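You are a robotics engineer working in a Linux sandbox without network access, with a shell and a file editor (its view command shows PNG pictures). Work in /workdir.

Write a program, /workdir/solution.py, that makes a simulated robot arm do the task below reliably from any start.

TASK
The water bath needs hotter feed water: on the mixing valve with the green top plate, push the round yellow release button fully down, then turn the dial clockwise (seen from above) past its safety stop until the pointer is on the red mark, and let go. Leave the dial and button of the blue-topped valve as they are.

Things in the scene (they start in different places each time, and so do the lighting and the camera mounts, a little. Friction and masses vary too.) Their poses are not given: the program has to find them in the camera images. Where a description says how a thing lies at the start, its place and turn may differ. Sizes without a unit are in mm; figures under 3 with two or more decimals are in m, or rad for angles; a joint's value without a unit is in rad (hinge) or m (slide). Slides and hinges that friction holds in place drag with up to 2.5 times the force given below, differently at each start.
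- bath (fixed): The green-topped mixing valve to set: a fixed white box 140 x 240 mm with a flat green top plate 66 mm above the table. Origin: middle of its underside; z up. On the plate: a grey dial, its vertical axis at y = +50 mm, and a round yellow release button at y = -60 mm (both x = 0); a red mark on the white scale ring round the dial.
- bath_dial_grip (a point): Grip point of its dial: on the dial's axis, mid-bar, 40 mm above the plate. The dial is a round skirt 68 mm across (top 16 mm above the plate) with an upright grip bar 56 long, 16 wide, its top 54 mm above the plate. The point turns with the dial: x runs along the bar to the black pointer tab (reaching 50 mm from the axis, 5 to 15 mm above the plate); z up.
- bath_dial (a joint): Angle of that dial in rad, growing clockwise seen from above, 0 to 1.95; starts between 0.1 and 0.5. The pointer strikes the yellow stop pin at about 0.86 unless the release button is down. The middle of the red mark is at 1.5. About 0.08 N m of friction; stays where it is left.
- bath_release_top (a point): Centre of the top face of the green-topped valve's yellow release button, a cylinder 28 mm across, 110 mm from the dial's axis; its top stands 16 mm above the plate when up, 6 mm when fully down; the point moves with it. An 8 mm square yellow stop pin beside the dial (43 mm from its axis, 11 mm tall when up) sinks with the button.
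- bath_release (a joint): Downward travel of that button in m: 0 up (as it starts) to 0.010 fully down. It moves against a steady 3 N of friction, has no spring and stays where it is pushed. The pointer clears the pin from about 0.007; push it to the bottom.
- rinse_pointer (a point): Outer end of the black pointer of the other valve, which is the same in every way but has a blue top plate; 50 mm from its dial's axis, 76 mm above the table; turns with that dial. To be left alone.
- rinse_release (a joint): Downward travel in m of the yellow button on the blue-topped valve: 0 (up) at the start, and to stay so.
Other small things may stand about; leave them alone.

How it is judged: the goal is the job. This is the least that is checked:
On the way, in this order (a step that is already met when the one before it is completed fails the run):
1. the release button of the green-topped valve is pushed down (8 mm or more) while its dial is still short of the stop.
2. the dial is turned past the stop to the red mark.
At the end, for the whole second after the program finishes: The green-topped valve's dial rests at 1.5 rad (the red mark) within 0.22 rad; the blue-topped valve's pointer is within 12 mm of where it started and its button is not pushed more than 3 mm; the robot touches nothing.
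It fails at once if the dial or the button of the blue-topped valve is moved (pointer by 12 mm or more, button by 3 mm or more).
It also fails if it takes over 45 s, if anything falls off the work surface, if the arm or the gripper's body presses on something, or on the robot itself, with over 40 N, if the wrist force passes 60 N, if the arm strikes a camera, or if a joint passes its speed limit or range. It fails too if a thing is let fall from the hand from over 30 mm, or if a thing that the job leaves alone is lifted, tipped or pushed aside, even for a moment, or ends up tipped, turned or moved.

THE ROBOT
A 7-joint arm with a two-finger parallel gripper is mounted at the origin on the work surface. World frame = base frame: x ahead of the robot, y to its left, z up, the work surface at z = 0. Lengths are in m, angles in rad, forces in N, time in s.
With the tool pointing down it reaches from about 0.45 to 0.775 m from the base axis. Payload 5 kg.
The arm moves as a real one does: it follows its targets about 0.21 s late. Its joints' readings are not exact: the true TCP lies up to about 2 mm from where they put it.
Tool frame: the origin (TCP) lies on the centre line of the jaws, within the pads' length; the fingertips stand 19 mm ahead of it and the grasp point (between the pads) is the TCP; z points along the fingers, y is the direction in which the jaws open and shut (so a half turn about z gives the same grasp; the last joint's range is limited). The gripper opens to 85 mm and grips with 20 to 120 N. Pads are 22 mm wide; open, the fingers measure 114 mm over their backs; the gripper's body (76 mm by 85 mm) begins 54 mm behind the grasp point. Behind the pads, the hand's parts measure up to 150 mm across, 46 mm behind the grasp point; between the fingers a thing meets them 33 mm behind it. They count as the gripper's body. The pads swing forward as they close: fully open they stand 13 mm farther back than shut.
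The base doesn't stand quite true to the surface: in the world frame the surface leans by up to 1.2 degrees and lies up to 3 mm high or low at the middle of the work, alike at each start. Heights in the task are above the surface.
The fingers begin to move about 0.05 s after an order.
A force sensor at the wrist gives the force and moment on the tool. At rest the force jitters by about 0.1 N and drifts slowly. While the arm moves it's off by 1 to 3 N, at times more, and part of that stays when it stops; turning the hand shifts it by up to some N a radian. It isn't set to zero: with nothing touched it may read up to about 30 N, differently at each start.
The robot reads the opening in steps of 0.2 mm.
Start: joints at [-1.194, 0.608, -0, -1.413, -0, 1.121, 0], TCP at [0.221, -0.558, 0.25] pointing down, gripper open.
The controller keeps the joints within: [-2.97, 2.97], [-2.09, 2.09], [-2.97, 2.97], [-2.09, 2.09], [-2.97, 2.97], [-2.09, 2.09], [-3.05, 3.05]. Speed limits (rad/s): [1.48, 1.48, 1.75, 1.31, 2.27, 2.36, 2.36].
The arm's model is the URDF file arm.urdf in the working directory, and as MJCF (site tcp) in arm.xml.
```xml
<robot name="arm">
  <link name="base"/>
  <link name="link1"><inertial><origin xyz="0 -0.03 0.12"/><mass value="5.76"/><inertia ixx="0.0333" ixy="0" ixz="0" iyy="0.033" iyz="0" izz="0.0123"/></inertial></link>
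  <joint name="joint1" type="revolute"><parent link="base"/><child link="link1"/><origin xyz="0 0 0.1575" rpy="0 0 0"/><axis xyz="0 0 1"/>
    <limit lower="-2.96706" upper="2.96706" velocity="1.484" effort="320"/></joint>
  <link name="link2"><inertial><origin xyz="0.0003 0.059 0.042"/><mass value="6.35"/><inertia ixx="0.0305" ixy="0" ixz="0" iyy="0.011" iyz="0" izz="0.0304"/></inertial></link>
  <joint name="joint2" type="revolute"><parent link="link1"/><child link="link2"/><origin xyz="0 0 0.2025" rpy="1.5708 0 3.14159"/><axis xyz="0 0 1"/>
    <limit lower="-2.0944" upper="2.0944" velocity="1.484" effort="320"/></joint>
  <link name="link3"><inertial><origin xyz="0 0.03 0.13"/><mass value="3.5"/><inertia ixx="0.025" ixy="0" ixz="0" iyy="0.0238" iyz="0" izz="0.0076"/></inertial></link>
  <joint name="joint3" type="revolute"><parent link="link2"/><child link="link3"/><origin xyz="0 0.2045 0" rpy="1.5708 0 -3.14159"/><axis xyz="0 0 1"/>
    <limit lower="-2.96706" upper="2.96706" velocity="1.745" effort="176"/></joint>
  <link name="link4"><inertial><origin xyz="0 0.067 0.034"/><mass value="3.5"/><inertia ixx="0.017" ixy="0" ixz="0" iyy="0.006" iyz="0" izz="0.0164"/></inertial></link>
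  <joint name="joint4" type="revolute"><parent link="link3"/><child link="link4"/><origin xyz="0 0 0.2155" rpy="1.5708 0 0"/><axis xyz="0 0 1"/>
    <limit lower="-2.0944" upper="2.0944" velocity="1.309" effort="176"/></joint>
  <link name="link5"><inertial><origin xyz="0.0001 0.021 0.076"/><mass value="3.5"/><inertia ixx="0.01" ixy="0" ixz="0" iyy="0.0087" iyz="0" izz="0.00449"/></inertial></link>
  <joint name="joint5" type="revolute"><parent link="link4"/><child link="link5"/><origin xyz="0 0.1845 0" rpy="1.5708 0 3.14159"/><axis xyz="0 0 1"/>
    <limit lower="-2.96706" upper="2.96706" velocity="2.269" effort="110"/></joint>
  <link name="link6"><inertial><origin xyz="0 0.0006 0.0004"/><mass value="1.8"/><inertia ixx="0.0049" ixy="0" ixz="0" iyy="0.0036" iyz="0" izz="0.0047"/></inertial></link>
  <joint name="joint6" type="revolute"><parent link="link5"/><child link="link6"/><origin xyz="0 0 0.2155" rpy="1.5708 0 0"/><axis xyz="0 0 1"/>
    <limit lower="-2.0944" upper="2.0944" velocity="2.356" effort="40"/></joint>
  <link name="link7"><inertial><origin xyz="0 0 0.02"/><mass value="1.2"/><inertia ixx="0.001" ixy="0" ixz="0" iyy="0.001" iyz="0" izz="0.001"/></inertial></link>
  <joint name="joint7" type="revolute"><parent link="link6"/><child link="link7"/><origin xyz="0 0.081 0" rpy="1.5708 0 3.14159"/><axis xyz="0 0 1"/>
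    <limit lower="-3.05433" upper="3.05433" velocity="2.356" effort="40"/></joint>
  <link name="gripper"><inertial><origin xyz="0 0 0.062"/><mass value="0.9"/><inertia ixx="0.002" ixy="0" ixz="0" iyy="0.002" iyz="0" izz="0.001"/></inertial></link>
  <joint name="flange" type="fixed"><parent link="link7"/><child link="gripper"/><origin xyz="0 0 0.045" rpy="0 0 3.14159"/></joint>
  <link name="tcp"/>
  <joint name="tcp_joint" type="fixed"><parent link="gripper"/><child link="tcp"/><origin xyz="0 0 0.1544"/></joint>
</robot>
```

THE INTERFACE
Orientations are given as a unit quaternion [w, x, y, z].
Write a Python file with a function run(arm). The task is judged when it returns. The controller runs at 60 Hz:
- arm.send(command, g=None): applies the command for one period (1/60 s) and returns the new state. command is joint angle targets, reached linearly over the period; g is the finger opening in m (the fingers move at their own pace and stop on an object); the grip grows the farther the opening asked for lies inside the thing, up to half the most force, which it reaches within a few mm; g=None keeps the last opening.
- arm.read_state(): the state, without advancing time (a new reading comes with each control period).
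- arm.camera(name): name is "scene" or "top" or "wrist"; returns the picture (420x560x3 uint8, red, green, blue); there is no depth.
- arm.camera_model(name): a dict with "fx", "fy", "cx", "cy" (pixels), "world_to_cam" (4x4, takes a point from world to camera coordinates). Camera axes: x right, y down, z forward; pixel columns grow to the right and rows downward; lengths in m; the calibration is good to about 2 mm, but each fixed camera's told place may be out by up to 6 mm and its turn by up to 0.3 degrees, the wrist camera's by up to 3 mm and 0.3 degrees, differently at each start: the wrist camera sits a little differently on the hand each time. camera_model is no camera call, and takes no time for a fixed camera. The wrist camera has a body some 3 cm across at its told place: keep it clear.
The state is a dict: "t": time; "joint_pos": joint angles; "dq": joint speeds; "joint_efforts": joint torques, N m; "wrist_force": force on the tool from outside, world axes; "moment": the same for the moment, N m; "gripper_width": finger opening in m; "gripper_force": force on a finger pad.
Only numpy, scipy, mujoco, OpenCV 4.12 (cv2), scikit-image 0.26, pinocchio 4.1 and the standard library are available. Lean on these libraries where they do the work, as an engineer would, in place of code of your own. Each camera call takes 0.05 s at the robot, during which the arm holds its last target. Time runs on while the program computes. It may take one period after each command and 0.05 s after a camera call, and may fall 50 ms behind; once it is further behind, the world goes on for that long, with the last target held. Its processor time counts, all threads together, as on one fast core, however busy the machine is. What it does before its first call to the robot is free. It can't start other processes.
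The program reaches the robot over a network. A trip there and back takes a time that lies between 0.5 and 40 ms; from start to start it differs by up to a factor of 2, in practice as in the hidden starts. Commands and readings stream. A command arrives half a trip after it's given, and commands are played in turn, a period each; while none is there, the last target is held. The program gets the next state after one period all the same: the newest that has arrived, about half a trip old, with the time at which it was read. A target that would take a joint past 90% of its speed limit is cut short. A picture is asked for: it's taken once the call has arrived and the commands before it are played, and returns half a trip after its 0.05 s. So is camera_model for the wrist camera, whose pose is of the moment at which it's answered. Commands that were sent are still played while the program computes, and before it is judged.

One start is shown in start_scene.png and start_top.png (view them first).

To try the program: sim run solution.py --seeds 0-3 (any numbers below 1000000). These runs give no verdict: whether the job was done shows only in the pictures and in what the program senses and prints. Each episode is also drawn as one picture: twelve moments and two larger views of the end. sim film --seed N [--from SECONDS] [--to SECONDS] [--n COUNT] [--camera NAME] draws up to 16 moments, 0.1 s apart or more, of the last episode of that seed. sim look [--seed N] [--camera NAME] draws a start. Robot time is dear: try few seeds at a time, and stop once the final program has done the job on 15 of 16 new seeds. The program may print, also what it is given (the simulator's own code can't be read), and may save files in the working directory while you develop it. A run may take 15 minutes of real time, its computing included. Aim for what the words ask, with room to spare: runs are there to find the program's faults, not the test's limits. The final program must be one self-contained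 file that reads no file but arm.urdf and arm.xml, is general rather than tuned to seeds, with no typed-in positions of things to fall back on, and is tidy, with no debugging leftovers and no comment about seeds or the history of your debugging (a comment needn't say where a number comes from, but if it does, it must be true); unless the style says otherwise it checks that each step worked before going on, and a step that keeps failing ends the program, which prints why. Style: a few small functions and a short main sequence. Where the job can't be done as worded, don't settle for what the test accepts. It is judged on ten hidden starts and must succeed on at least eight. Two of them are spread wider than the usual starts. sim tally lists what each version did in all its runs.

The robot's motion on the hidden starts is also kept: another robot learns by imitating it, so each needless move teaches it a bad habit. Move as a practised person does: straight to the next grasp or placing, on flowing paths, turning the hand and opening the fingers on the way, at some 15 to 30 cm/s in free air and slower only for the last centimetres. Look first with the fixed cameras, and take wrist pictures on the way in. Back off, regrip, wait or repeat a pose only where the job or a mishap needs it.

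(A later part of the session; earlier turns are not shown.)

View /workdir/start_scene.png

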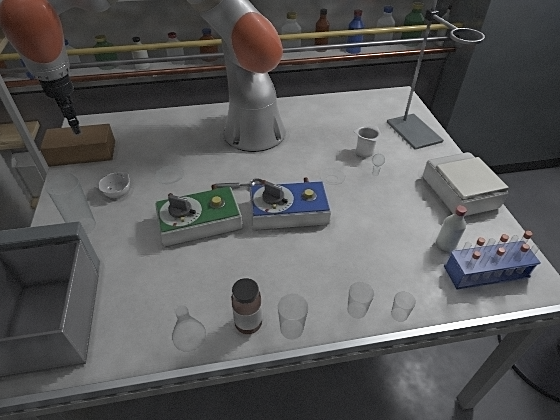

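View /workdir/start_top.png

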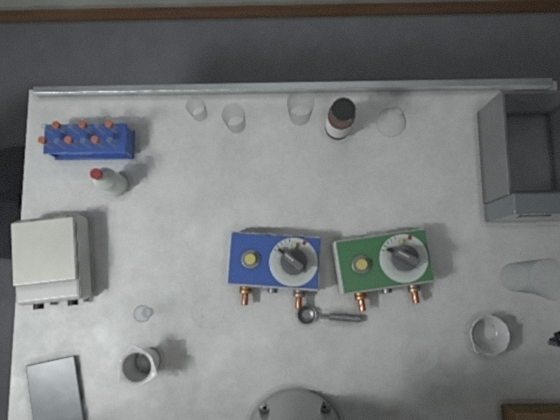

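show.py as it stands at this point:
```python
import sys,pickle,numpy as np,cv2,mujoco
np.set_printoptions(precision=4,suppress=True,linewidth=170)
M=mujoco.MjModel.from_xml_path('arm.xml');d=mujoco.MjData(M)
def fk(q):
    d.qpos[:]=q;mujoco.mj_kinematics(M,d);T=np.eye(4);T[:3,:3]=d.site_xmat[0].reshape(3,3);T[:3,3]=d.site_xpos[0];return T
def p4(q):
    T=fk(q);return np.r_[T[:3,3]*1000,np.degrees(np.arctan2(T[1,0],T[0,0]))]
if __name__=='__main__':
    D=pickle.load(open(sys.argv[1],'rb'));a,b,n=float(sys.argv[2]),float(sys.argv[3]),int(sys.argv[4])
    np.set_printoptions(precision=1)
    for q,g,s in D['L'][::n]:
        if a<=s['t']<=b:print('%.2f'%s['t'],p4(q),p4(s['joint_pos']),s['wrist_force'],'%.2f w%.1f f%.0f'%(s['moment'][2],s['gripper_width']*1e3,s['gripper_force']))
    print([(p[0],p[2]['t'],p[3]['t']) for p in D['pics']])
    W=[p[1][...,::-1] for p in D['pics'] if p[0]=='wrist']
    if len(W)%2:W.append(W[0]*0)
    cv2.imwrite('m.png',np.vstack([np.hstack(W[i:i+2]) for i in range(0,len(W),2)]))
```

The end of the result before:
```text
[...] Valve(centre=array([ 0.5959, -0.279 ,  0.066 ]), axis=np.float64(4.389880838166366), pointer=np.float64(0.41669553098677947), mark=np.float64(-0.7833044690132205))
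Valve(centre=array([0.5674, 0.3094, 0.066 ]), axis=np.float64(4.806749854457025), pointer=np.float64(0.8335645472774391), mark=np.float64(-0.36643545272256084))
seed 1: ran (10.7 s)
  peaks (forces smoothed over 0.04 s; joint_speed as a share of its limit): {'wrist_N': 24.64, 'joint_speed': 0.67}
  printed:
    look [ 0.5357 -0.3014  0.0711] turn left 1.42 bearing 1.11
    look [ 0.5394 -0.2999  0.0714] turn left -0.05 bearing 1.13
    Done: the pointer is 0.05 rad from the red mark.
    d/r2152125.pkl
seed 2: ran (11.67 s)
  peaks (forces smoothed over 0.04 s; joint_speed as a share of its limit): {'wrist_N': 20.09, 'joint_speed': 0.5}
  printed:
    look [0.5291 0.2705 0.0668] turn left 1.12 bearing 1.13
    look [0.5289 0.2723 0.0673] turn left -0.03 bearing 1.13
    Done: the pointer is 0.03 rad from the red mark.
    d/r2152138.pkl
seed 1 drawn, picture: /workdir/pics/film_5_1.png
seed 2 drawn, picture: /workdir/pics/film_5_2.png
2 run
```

```bash
cd /workdir; python show.py d/r2152138.pkl 5 12 6 ;cp m.png m2.png; python show.py d/r2152125.pkl 2 11 4
```

View /workdir/m.png

View /workdir/pics/film_5_1.png

```text
5.06 [530.9 330.4  93.2  37.1] [531.  330.3  94.6  37.1] [-1.3 -2.6 -3.1] -0.03 w0.0 f2
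5.16 [530.9 330.4  92.7  37.1] [531.  330.3  94.   37.1] [-1.3 -2.8 -2.9] -0.02 w0.0 f2
5.26 [530.9 330.4  92.2  37.1] [531.  330.3  93.5  37.1] [-1.2 -2.8 -2.8] -0.01 w0.0 f2
5.36 [530.9 330.4  91.7  37.1] [531.  330.3  93.   37.1] [-1.4 -2.7 -2.8] -0.02 w0.0 f2
5.46 [530.9 330.4  91.2  37.1] [531.  330.3  92.5  37.1] [-1.4 -2.7 -2.8] -0.03 w0.0 f2
5.56 [530.9 330.4  90.7  37.1] [531.  330.3  92.   37.1] [-1.7 -2.9 -1.1] -0.02 w0.0 f3
5.66 [530.9 330.4  91.7  37.1] [531.  330.3  91.7  37.1] [-4.5 -4.9 10.7] -0.02 w0.0 f9
5.76 [530.9 330.4  99.2  37.1] [531.  330.3  91.8  37.1] [-3.5 -4.3  3.6] -0.02 w0.0 f5
5.86 [530.9 330.4 111.8  37.1] [530.8 330.4  94.1  37.1] [-1.1 -1.4 -8.4] -0.02 w0.0 f0
5.96 [530.8 327.3 130.9  37.1] [530.9 330.4 101.4  37.1] [-1.4 -0.3 -8.8] -0.01 w3.5 f0
6.06 [530.4 313.3 152.8  37.1] [530.8 329.4 113.7  37.1] [-1.3  0.1 -7.6] -0.01 w18.4 f0
6.16 [529.7 290.4 168.6  37.1] [530.8 323.7 130.8  37.2] [-0.6  1.4 -7.4] -0.02 w33.2 f0
6.26 [528.9 263.9 177.3  37.1] [530.8 310.3 148.7  37.2] [-0.9 -0.7 -6.5] -0.02 w45.8 f0
6.36 [528.  236.3 178.1  37.1] [530.5 290.2 163.1  37.2] [-1.5  1.3 -6.5] -0.01 w45.9 f0
6.46 [527.5 221.4 163.   37.1] [530.1 266.1 171.6  37.1] [-0.5 -0.3 -5. ] -0.02 w45.9 f0
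6.56 [527.5 220.5 147.6  37.1] [529.5 244.  170.4  37.1] [ 0.3 -3.3 -6.2] -0.03 w45.9 f0
6.66 [527.5 220.5 133.6  37.1] [528.7 231.  161.1  37.1] [-1.4 -3.  -7.8] -0.03 w45.9 f0
6.76 [527.5 220.5 118.   37.1] [528.2 225.  149.   37.1] [ 0.2 -1.3 -6.9] -0.00 w45.9 f0
6.86 [527.5 220.5 109.8  37.1] [527.9 222.4 134.9  37.1] [-0.2 -0.9 -7.2] -0.02 w45.9 f0
6.96 [527.5 220.5 108.8  37.1] [527.8 221.3 122.7  37.1] [-0.6 -0.7 -8.1] -0.03 w45.9 f0
7.06 [527.5 220.5 108.8  37.1] [527.5 220.8 115.   37.1] [-0.7 -0.8 -8.4] -0.02 w40.2 f0
7.16 [527.5 220.5 108.8  37.1] [527.5 220.6 111.5  37.1] [-0.6 -0.7 -7.4] -0.02 w32.4 f0
7.26 [527.5 220.5 108.8  37.1] [527.5 220.5 109.9  37.1] [-1.2 -0.8 -7.4] -0.03 w27.2 f0
7.36 [527.5 220.5 108.8  37.1] [527.5 220.5 109.3  37.1] [-1.1 -0.4 -7.3] -0.01 w24.4 f0
7.46 [527.5 220.5 108.8  37.1] [527.5 220.5 109.   37.1] [-1.  -0.5 -7.4] -0.02 w21.5 f0
7.56 [527.5 220.5 108.8  37.1] [527.5 220.5 108.9  37.1] [-1.2 -0.4 -7.1] -0.01 w18.5 f0
7.66 [527.4 220.6 108.8  37.1] [527.2 221.  108.9  37.2] [-8.   4.5  2. ] 0.05 w15.9 f15
7.76 [527.2 220.7 108.8  37.1] [527.2 221.  109.1  37.2] [-7.8  4.3  2.6] 0.08 w15.2 f58
7.86 [527.1 220.8 108.8  37. ] [527.2 221.1 109.1  37.2] [-7.1  4.   2.3] 0.07 w15.2 f58
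7.96 [527.  220.9 108.8  35.5] [527.1 221.1 109.   37.1] [-5.9  3.2  1.9] 0.09 w15.2 f58
8.06 [526.9 221.  108.8  32.3] [527.  221.1 109.1  36.5] [-4.5  2.9  1.5] 0.10 w15.2 f58
8.16 [526.8 221.  108.8  27.8] [527.  221.2 109.1  34.8] [-3.7  2.2  0.9] 0.10 w15.2 f58
8.26 [526.8 221.  108.8  22.2] [526.9 221.3 109.1  31.9] [-3.3  2.8 -0.1] 0.12 w15.2 f58
8.36 [526.7 221.1 108.8  15.9] [526.9 221.4 109.1  27.7] [-3.5  3.3 -0.1] 0.10 w15.2 f58
8.46 [526.7 221.2 108.8   9.1] [526.8 221.5 109.1  22.5] [-1.8  3.7 -0.6] 0.11 w15.2 f58
8.56 [526.6 221.2 108.8   2.2] [526.8 221.6 109.1  16.5] [-2.7  5.2 -1.5] 0.11 w15.2 f58
8.66 [526.6 221.3 108.8  -4.7] [526.7 221.8 109.1  10. ] [-2.1  6.6 -1.9] 0.12 w15.2 f58
8.76 [526.6 221.5 108.8 -11.1] [526.7 221.9 109.1   3.3] [-1.7  7.2 -2.7] 0.12 w15.2 f58
8.86 [526.5 221.6 108.8 -16.8] [526.7 222.1 109.1  -3.3] [-1.9  7.5 -2.8] 0.12 w15.2 f58
8.96 [526.5 221.8 108.8 -21.5] [526.7 222.3 109.1  -9.6] [-1.5  7.9 -3.9] 0.13 w15.2 f58
9.06 [526.5 222.  108.8 -24.9] [526.7 222.4 109.1 -15.2] [-0.   7.4 -3.5] 0.13 w15.2 f58
9.16 [526.5 222.1 108.8 -26.8] [526.7 222.6 109.1 -19.9] [ 0.5  6.5 -4.8] 0.13 w15.2 f58
9.26 [526.5 222.3 108.8 -27. ] [526.8 222.7 109.1 -23.3] [ 1.1  6.5 -4.9] 0.12 w15.2 f58
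9.36 [526.5 222.4 108.8 -27. ] [526.8 222.8 109.1 -25.3] [ 1.2  5.6 -3.7] 0.11 w15.2 f58
9.46 [526.5 222.5 108.8 -27. ] [526.8 222.8 109.1 -26.3] [ 1.   4.2 -3.4] 0.11 w15.2 f58
9.62 [526.5 222.6 108.8 -27. ] [526.8 222.9 109.1 -26.9] [ 0.4  2.6 -2.8] 0.11 w15.2 f58
9.72 [526.5 222.6 108.8 -27. ] [526.6 222.7 108.9 -27. ] [-0.1 -1.8 -7.3] 0.00 w21.2 f0
9.82 [526.6 222.5 110.8 -27. ] [526.5 222.5 108.8 -27. ] [-0.2 -1.4 -7.2] 0.02 w36.1 f0
9.93 [526.7 222.5 119.5 -27. ] [526.5 222.5 109.4 -27. ] [-0.5 -1.8 -8.1] 0.01 w45.9 f0
10.03 [526.9 222.5 135.3 -27. ] [526.5 222.5 113.1 -27. ] [-0.4 -0.7 -8. ] 0.01 w45.9 f0
10.12 [527.1 222.4 156.2 -27. ] [526.7 222.5 122.  -27. ] [ 0.1 -1.8 -8.9] 0.02 w45.9 f0
10.22 [527.3 222.3 171.5 -27. ] [527.  222.5 136.4 -27. ] [-0.3 -1.9 -7.7] 0.02 w45.9 f0
10.32 [527.4 222.3 179.4 -27. ] [527.4 222.5 152.6 -27. ] [ 0.5 -2.  -7.4] 0.02 w45.9 f0
[('top', 0.0083, 0.075), ('wrist', 3.3583, 3.425), ('wrist', 9.5417, 9.6083)]
2.03 [ 459.6 -300.8  217.7   57.5] [ 442.1 -319.4  222.6   55.2] [ 1.   0.7 -2.4] -0.01 w85.3 f0
2.10 [ 469.  -291.9  214.    58.1] [ 447.4 -313.7  221.2   56.1] [-0.2 -0.8 -2.3] -0.02 w77.7 f0
2.17 [ 480.3 -281.1  208.4   59.5] [ 453.3 -307.7  219.4   56.8] [-0.2 -0.9 -2.6] -0.01 w68.6 f0
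2.23 [ 492.4 -269.6  200.2   61.6] [ 460.7 -300.6  216.8   57.5] [ 0.7 -1.2 -2.1] -0.01 w59.1 f0
2.30 [ 503.2 -259.3  189.1   63.9] [ 469.7 -292.1  212.7   58.5] [ 0.3 -0.9 -1. ] -0.01 w49.1 f0
2.37 [ 511.8 -251.1  174.8   66.3] [ 479.9 -282.6  206.9   59.9] [ 0.4 -0.5 -0.7] -0.01 w38.7 f0
2.43 [ 517.1 -246.1  158.2   68.3] [ 490.3 -272.9  198.7   61.7] [-0.3 -1.5 -1. ] -0.00 w28.2 f0
2.50 [ 519.2 -244.2  143.1   69.6] [ 499.7 -264.   187.8   63.7] [ 1.3  0.7 -1.1] -0.01 w17.5 f0
2.57 [ 519.7 -243.6  131.    70.2] [ 507.2 -256.8  174.9   65.6] [ 1.1  0.6 -2.8] -0.01 w7.2 f0
2.63 [ 519.8 -243.5  122.1   70.5] [ 512.5 -251.6  161.2   67.3] [ 0.8  0.4 -1.9] 0.01 w0.2 f0
2.70 [ 519.8 -243.5  116.9   70.5] [ 515.7 -248.2  148.4   68.5] [ 0.3 -0.8 -2.4] 0.00 w0.0 f0
2.77 [ 519.8 -243.5  112.2   70.5] [ 517.6 -246.2  137.3   69.3] [-0.6 -0.2 -2.8] 0.02 w0.0 f0
2.83 [ 519.8 -243.5  108.1   70.5] [ 518.6 -245.   128.4   69.8] [-0.1 -0.5 -2.7] 0.01 w0.0 f0
2.90 [ 519.8 -243.5  105.2   70.5] [ 519.2 -244.4  121.4   70.1] [-0.8 -0.3 -2.7] 0.01 w0.0 f0
2.97 [ 519.8 -243.5  103.1   70.5] [ 519.5 -244.   115.7   70.3] [-0.9 -0.6 -2.6] 0.01 w0.0 f0
3.03 [ 519.8 -243.5  101.6   70.5] [ 519.6 -243.8  111.1   70.4] [ 0.1 -0.7 -2.6] -0.01 w0.0 f0
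3.10 [ 519.8 -243.5  100.6   70.5] [ 519.7 -243.7  107.7   70.4] [-0.7 -0.7 -2.7] -0.01 w0.0 f0
3.17 [ 519.8 -243.5   99.8   70.5] [ 519.8 -243.6  105.    70.5] [-0.6 -0.8  2.3] 0.01 w-0.0 f3
3.23 [ 519.8 -243.5   99.3   70.5] [ 519.8 -243.6  103.2   70.5] [-1.3 -0.6  2.5] -0.01 w-0.0 f3
3.30 [ 519.8 -243.5   99.    70.5] [ 519.8 -243.6  101.8   70.5] [-1.7 -0.9  2.8] -0.01 w-0.0 f3
3.37 [ 519.8 -243.5   98.6   70.5] [ 519.9 -243.6  100.8   70.5] [-1.9 -0.8  2.8] -0.01 w-0.0 f3
3.43 [ 519.8 -243.5   98.3   70.5] [ 519.9 -243.6  100.1   70.5] [-1.6 -0.8  3.2] -0.00 w-0.0 f3
3.50 [ 519.8 -243.5   98.    70.5] [ 519.9 -243.6   99.5   70.5] [-1.5 -0.7  2.8] -0.00 w-0.0 f3
3.57 [ 519.8 -243.5   97.6   70.5] [ 519.9 -243.6   99.    70.5] [-1.5 -0.7  2.7] 0.00 w-0.0 f3
3.63 [ 519.8 -243.5   97.3   70.5] [ 519.9 -243.6   98.6   70.5] [-1.1 -0.7  2.7] 0.01 w-0.0 f3
3.70 [ 519.8 -243.5   97.    70.5] [ 519.9 -243.6   98.2   70.5] [-1.4 -0.9  2.6] 0.00 w-0.0 f3
3.77 [ 519.8 -243.5   96.6   70.5] [ 519.9 -243.6   97.9   70.5] [-1.3 -0.5  2.5] -0.01 w-0.0 f3
3.83 [ 519.8 -243.5   96.3   70.5] [ 519.9 -243.6   97.5   70.5] [-1.4 -0.6  2.5] -0.01 w-0.0 f3
3.90 [ 519.8 -243.5   96.    70.5] [ 519.9 -243.6   97.2   70.5] [-1.6 -0.6  2.8] 0.00 w-0.0 f3
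3.97 [ 519.8 -243.5   95.6   70.5] [ 519.9 -243.6   96.9   70.5] [-1.3 -0.7  2.7] -0.00 w-0.0 f3
4.03 [ 519.8 -243.5   95.3   70.5] [ 519.9 -243.6   96.5   70.5] [-1.4 -0.7  2.8] 0.00 w-0.0 f3
4.10 [ 519.8 -243.5   95.    70.5] [ 519.9 -243.6   96.2   70.5] [-1.4 -0.6  2.6] -0.01 w-0.0 f3
4.17 [ 519.8 -243.5   94.6   70.5] [ 519.9 -243.6   95.9   70.5] [-1.4 -0.7  2.7] -0.00 w-0.0 f3
4.23 [ 519.8 -243.5   94.3   70.5] [ 519.9 -243.6   95.5   70.5] [-1.1 -1.   2.7] -0.00 w-0.0 f3
4.30 [ 519.8 -243.5   94.    70.5] [ 519.9 -243.6   95.2   70.5] [-1.6 -0.6  6.3] -0.01 w-0.0 f4
4.37 [ 519.8 -243.5   94.4   70.5] [ 520.  -243.6   95.    70.5] [-4.   0.4 15.1] -0.00 w-0.0 f9
4.43 [ 519.8 -243.5   97.9   70.5] [ 520.  -243.6   94.9   70.5] [-5.6  1.1 20.5] -0.00 w-0.0 f12
4.50 [ 519.8 -243.5  104.5   70.5] [ 519.9 -243.6   95.2   70.5] [-1.9 -0.5  1.8] -0.01 w-0.0 f2
4.57 [ 519.8 -243.5  114.2   70.5] [ 519.8 -243.5   96.7   70.5] [-0.2 -0.5 -3.5] -0.01 w0.0 f0
4.63 [ 520.  -244.2  125.1   70.5] [ 519.7 -243.5  100.5   70.5] [ 0.3 -0.7 -3.2] 0.01 w0.0 f0
4.70 [ 521.1 -248.2  139.3   70.5] [ 519.8 -243.6  106.7   70.5] [-0.  -1.2 -4.1] 0.00 w5.8 f0
4.77 [ 523.7 -257.7  154.1   70.5] [ 520.  -244.2  115.2   70.5] [-0.5 -0.1 -3.1] 0.01 w15.9 f0
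4.83 [ 527.5 -271.5  166.    70.5] [ 520.9 -246.7  126.    70.5] [-0.9  0.9 -2.6] 0.00 w25.7 f0
4.90 [ 531.9 -287.5  174.5   70.5] [ 522.7 -252.3  138.    70.5] [-1.1  1.2 -2.2] 0.00 w35.7 f0
4.97 [ 536.6 -304.7  180.1   70.5] [ 525.5 -261.3  149.7   70.5] [-1.1 -0.5 -1.1] 0.00 w45.1 f0
5.03 [ 541.5 -322.5  182.4   70.5] [ 529.  -273.1  160.1   70.5] [-1.2 -0.1 -0.5] 0.00 w45.9 f0
5.10 [ 546.2 -339.4  179.6   70.5] [ 533.  -287.2  168.3   70.5] [-0.4  0.6 -1. ] 0.00 w45.9 f0
5.17 [ 548.6 -348.2  168.5   70.5] [ 537.5 -302.7  173.8   70.5] [-0.6 -1.   0.1] -0.01 w45.9 f0
5.23 [ 549.  -349.5  157.    70.5] [ 541.7 -318.1  175.4   70.5] [ 0.5 -0.9 -0.4] 0.01 w45.9 f0
5.30 [ 549.  -349.6  149.1   70.5] [ 544.8 -330.4  172.1   70.5] [-0.3 -3.2 -0.3] -0.01 w45.9 f0
5.37 [ 549.  -349.6  140.    70.5] [ 546.6 -338.4  165.7   70.5] [-0.4 -2.4 -1.9] 0.02 w45.9 f0
5.43 [ 549.  -349.6  128.6   70.5] [ 547.7 -343.3  158.4   70.5] [-0.2 -1.9 -2.5] 0.01 w45.9 f0
5.50 [ 549.  -349.6  119.7   70.5] [ 548.3 -346.1  150.    70.5] [-0.5 -1.8 -1.7] 0.00 w45.9 f0
5.57 [ 549.  -349.6  114.1   70.5] [ 548.7 -347.7  140.7   70.5] [ 1.1 -0.6 -1.8] -0.02 w45.9 f0
5.63 [ 549.  -349.6  112.1   70.5] [ 548.9 -348.6  131.9   70.5] [-0.  -0.4 -2.6] -0.01 w45.9 f0
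5.70 [ 549.  -349.6  112.1   70.5] [ 548.9 -349.   124.5   70.5] [-0.8 -1.1 -3.8] -0.00 w45.9 f0
5.77 [ 549.  -349.6  112.1   70.5] [ 548.9 -349.2  119.3   70.5] [-0.4 -0.7 -3.2] -0.01 w42.8 f0
5.83 [ 549.  -349.6  112.1   70.5] [ 548.9 -349.4  116.2   70.5] [-0.3 -0.7 -2.9] -0.00 w37.6 f0
5.90 [ 549.  -349.6  112.1   70.5] [ 548.9 -349.5  114.4   70.5] [-0.8 -0.4 -2.7] 0.01 w32.4 f0
5.97 [ 549.  -349.6  112.1   70.5] [ 549.  -349.5  113.4   70.5] [-1.  -0.6 -2.5] 0.00 w28.2 f0
6.03 [ 549.  -349.6  112.1   70.5] [ 549.  -349.6  112.8   70.5] [-0.7 -0.9 -2.1] 0.00 w26.2 f0
6.10 [ 549.  -349.6  112.1   70.5] [ 549.  -349.6  112.5   70.5] [-0.6 -0.6 -2.2] 0.00 w24.4 f0
6.17 [ 549.  -349.6  112.1   70.5] [ 549.2 -349.6  112.4   70.5] [ 4.4 -2.3  0.2] -0.05 w22.5 f2
6.23 [ 549.1 -349.6  112.1   70.5] [ 549.7 -349.8  112.5   70.5] [10.3 -4.1 -1.4] -0.09 w20.5 f5
6.30 [ 549.3 -349.7  112.1   70.5] [ 550.2 -350.   112.6   70.5] [16.8 -6.7 -3.7] -0.13 w18.7 f9
6.37 [ 549.7 -349.8  112.1   70.5] [ 550.8 -350.2  112.8   70.5] [22.5 -8.1 -6.3] -0.17 w16.9 f12
6.43 [ 550.1 -349.9  112.1   70.5] [ 551.2 -350.2  112.8   70.5] [21.2 -6.9 -3.2] -0.14 w15.5 f43
6.50 [ 550.5 -350.   112.1   70.5] [ 551.3 -350.2  112.8   70.5] [18.9 -5.8 -1.6] -0.16 w15.2 f58
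6.57 [ 550.8 -350.1  112.1   70.5] [ 551.4 -350.3  112.8   70.5] [15.9 -4.4  0.6] -0.15 w15.2 f59
6.63 [ 551.  -350.2  112.1   70.1] [ 551.5 -350.3  112.8   70.5] [12.9 -3.4  3. ] -0.15 w15.2 f59
6.70 [ 551.2 -350.2  112.1   69. ] [ 551.6 -350.3  112.8   70.5] [ 9.6 -2.6  5.3] -0.08 w15.2 f59
6.77 [ 551.4 -350.2  112.1   67.3] [ 551.7 -350.3  112.8   70.2] [ 7.1 -1.7  7.3] 0.19 w15.2 f59
6.83 [ 551.5 -350.3  112.1   64.9] [ 551.8 -350.4  112.8   69.6] [ 4.8 -0.6  8.2] 0.19 w15.2 f60
6.90 [ 551.5 -350.2  112.1   62. ] [ 551.9 -350.4  112.8   68.4] [ 3.4 -0.4  9.7] 0.19 w15.2 f60
6.97 [ 551.5 -350.2  112.1   58.7] [ 551.9 -350.4  112.8   66.8] [ 1.9  0.3 11.3] 0.19 w15.2 f60
7.03 [ 551.5 -350.2  112.1   54.9] [ 551.9 -350.4  112.8   64.6] [ 1.6  0.1 11.2] 0.18 w15.2 f60
7.10 [ 551.5 -350.2  112.1   50.8] [ 552.  -350.4  112.8   61.9] [ 0.7  0.6 11.9] 0.19 w15.2 f60
7.17 [ 551.5 -350.2  112.1   46.4] [ 552.  -350.4  112.8   58.8] [ 0.7  1.2 11.4] 0.19 w15.2 f60
7.23 [ 551.5 -350.2  112.1   41.8] [ 552.  -350.4  112.8   55.2] [ 1.2  0.  11.2] 0.19 w15.2 f60
7.30 [ 551.5 -350.2  112.1   37.1] [ 552.1 -350.4  112.8   51.3] [ 1.3 -0.3 11.2] 0.20 w15.2 f60
7.37 [ 551.5 -350.2  112.1   32.2] [ 552.1 -350.4  112.8   47.1] [ 1.3  0.1 12.2] 0.18 w15.2 f60
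7.43 [ 551.5 -350.2  112.1   27.4] [ 552.1 -350.4  112.8   42.7] [ 2.2  0.4 11.5] 0.18 w15.2 f60
7.50 [ 551.5 -350.2  112.1   22.5] [ 552.1 -350.4  112.8   38.1] [ 2.5 -0.1 12. ] 0.17 w15.2 f60
7.57 [ 551.6 -350.2  112.1   17.8] [ 552.1 -350.4  112.8   33.3] [ 2.5 -0.3 10.9] 0.20 w15.2 f60
7.63 [ 551.6 -350.2  112.1   13.2] [ 552.2 -350.4  112.8   28.6] [ 3.1 -0.4 10.9] 0.16 w15.2 f60
7.70 [ 551.6 -350.2  112.1    8.8] [ 552.2 -350.4  112.8   23.8] [ 3.3 -0.8 11.1] 0.18 w15.2 f60
7.77 [ 551.6 -350.2  112.1    4.7] [ 552.2 -350.3  112.8   19.2] [ 3.7 -1.2 11.6] 0.17 w15.2 f60
7.83 [ 551.7 -350.2  112.1    0.9] [ 552.3 -350.4  112.8   14.6] [ 3.  -0.2 11.3] 0.17 w15.2 f60
7.90 [ 551.7 -350.2  112.1   -2.4] [ 552.3 -350.4  112.8   10.3] [ 3.5 -1.  10.8] 0.18 w15.2 f60
7.97 [ 551.7 -350.3  112.1   -5.3] [ 552.3 -350.4  112.8    6.2] [ 4.4 -1.  10.9] 0.16 w15.2 f60
8.03 [ 551.8 -350.3  112.1   -7.6] [ 552.3 -350.4  112.8    2.5] [ 3.1 -0.8 10.7] 0.16 w15.2 f60
8.10 [ 551.8 -350.3  112.1   -9.4] [ 552.4 -350.4  112.8   -0.8] [ 3.1 -1.4 11.1] 0.15 w15.2 f60
8.17 [ 551.8 -350.3  112.1  -10.5] [ 552.4 -350.4  112.8   -3.7] [ 3.7 -1.9 10.8] 0.16 w15.2 f60
8.23 [ 551.9 -350.3  112.1  -10.9] [ 552.4 -350.4  112.8   -6.1] [ 2.8 -1.3 10.6] 0.15 w15.2 f60
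8.30 [ 551.9 -350.3  112.1  -10.9] [ 552.4 -350.4  112.8   -7.9] [ 2.4 -1.6 11.6] 0.15 w15.2 f60
8.37 [ 551.9 -350.3  112.1  -10.9] [ 552.4 -350.4  112.8   -9.1] [ 2.3 -2.  11.6] 0.15 w15.2 f60
8.43 [ 551.9 -350.3  112.1  -10.9] [ 552.4 -350.4  112.8   -9.9] [ 2.4 -1.7 11.3] 0.14 w15.2 f60
8.50 [ 551.9 -350.3  112.1  -10.9] [ 552.4 -350.4  112.8  -10.3] [ 2.2 -1.7 11.6] 0.15 w15.2 f60
8.57 [ 551.9 -350.3  112.1  -10.9] [ 552.4 -350.4  112.8  -10.5] [ 1.8 -1.7 11.7] 0.14 w15.2 f60
8.70 [ 551.9 -350.3  112.1  -10.9] [ 552.4 -350.4  112.8  -10.8] [ 1.6 -1.6 11.9] 0.15 w15.2 f60
8.77 [ 551.9 -350.3  112.1  -10.9] [ 552.  -350.4  112.3  -10.8] [ 1.6 -2.6 -2.5] -0.02 w23.5 f0
8.83 [ 551.9 -350.3  113.3  -10.9] [ 551.9 -350.3  112.1  -10.8] [ 1.5 -2.6 -2.1] -0.02 w33.6 f0
8.90 [ 552.  -350.1  117.6  -10.9] [ 551.9 -350.3  112.2  -10.9] [ 1.5 -2.7 -2.4] -0.03 w43.4 f0
8.97 [ 552.  -349.9  124.9  -10.9] [ 551.9 -350.2  113.1  -10.9] [ 1.5 -2.9 -3.2] -0.03 w45.9 f0
9.03 [ 552.  -349.6  135.4  -10.9] [ 551.9 -350.1  115.5  -10.9] [ 1.7 -3.1 -3.6] -0.03 w45.9 f0
9.10 [ 552.1 -349.2  149.   -10.9] [ 551.9 -350.   120.1  -10.9] [ 1.6 -3.4 -3.6] -0.03 w45.9 f0
9.17 [ 552.2 -348.8  162.7  -10.9] [ 552.  -349.8  127.3  -10.9] [ 1.7 -2.9 -3.7] -0.03 w45.9 f0
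9.23 [ 552.2 -348.5  173.1  -10.9] [ 552.1 -349.6  137.   -10.9] [ 2.2 -2.8 -2.6] -0.03 w45.9 f0
9.30 [ 552.2 -348.3  180.2  -10.9] [ 552.3 -349.4  148.   -10.9] [ 2.3 -2.3 -2.1] -0.02 w45.9 f0
9.37 [ 552.2 -348.2  184.   -10.9] [ 552.4 -349.1  158.6  -10.9] [ 1.6 -3.5 -1.5] -0.03 w45.9 f0
[('top', 0.0083, 0.0833), ('wrist', 1.9, 1.9667), ('wrist', 8.5667, 8.6333)]
```

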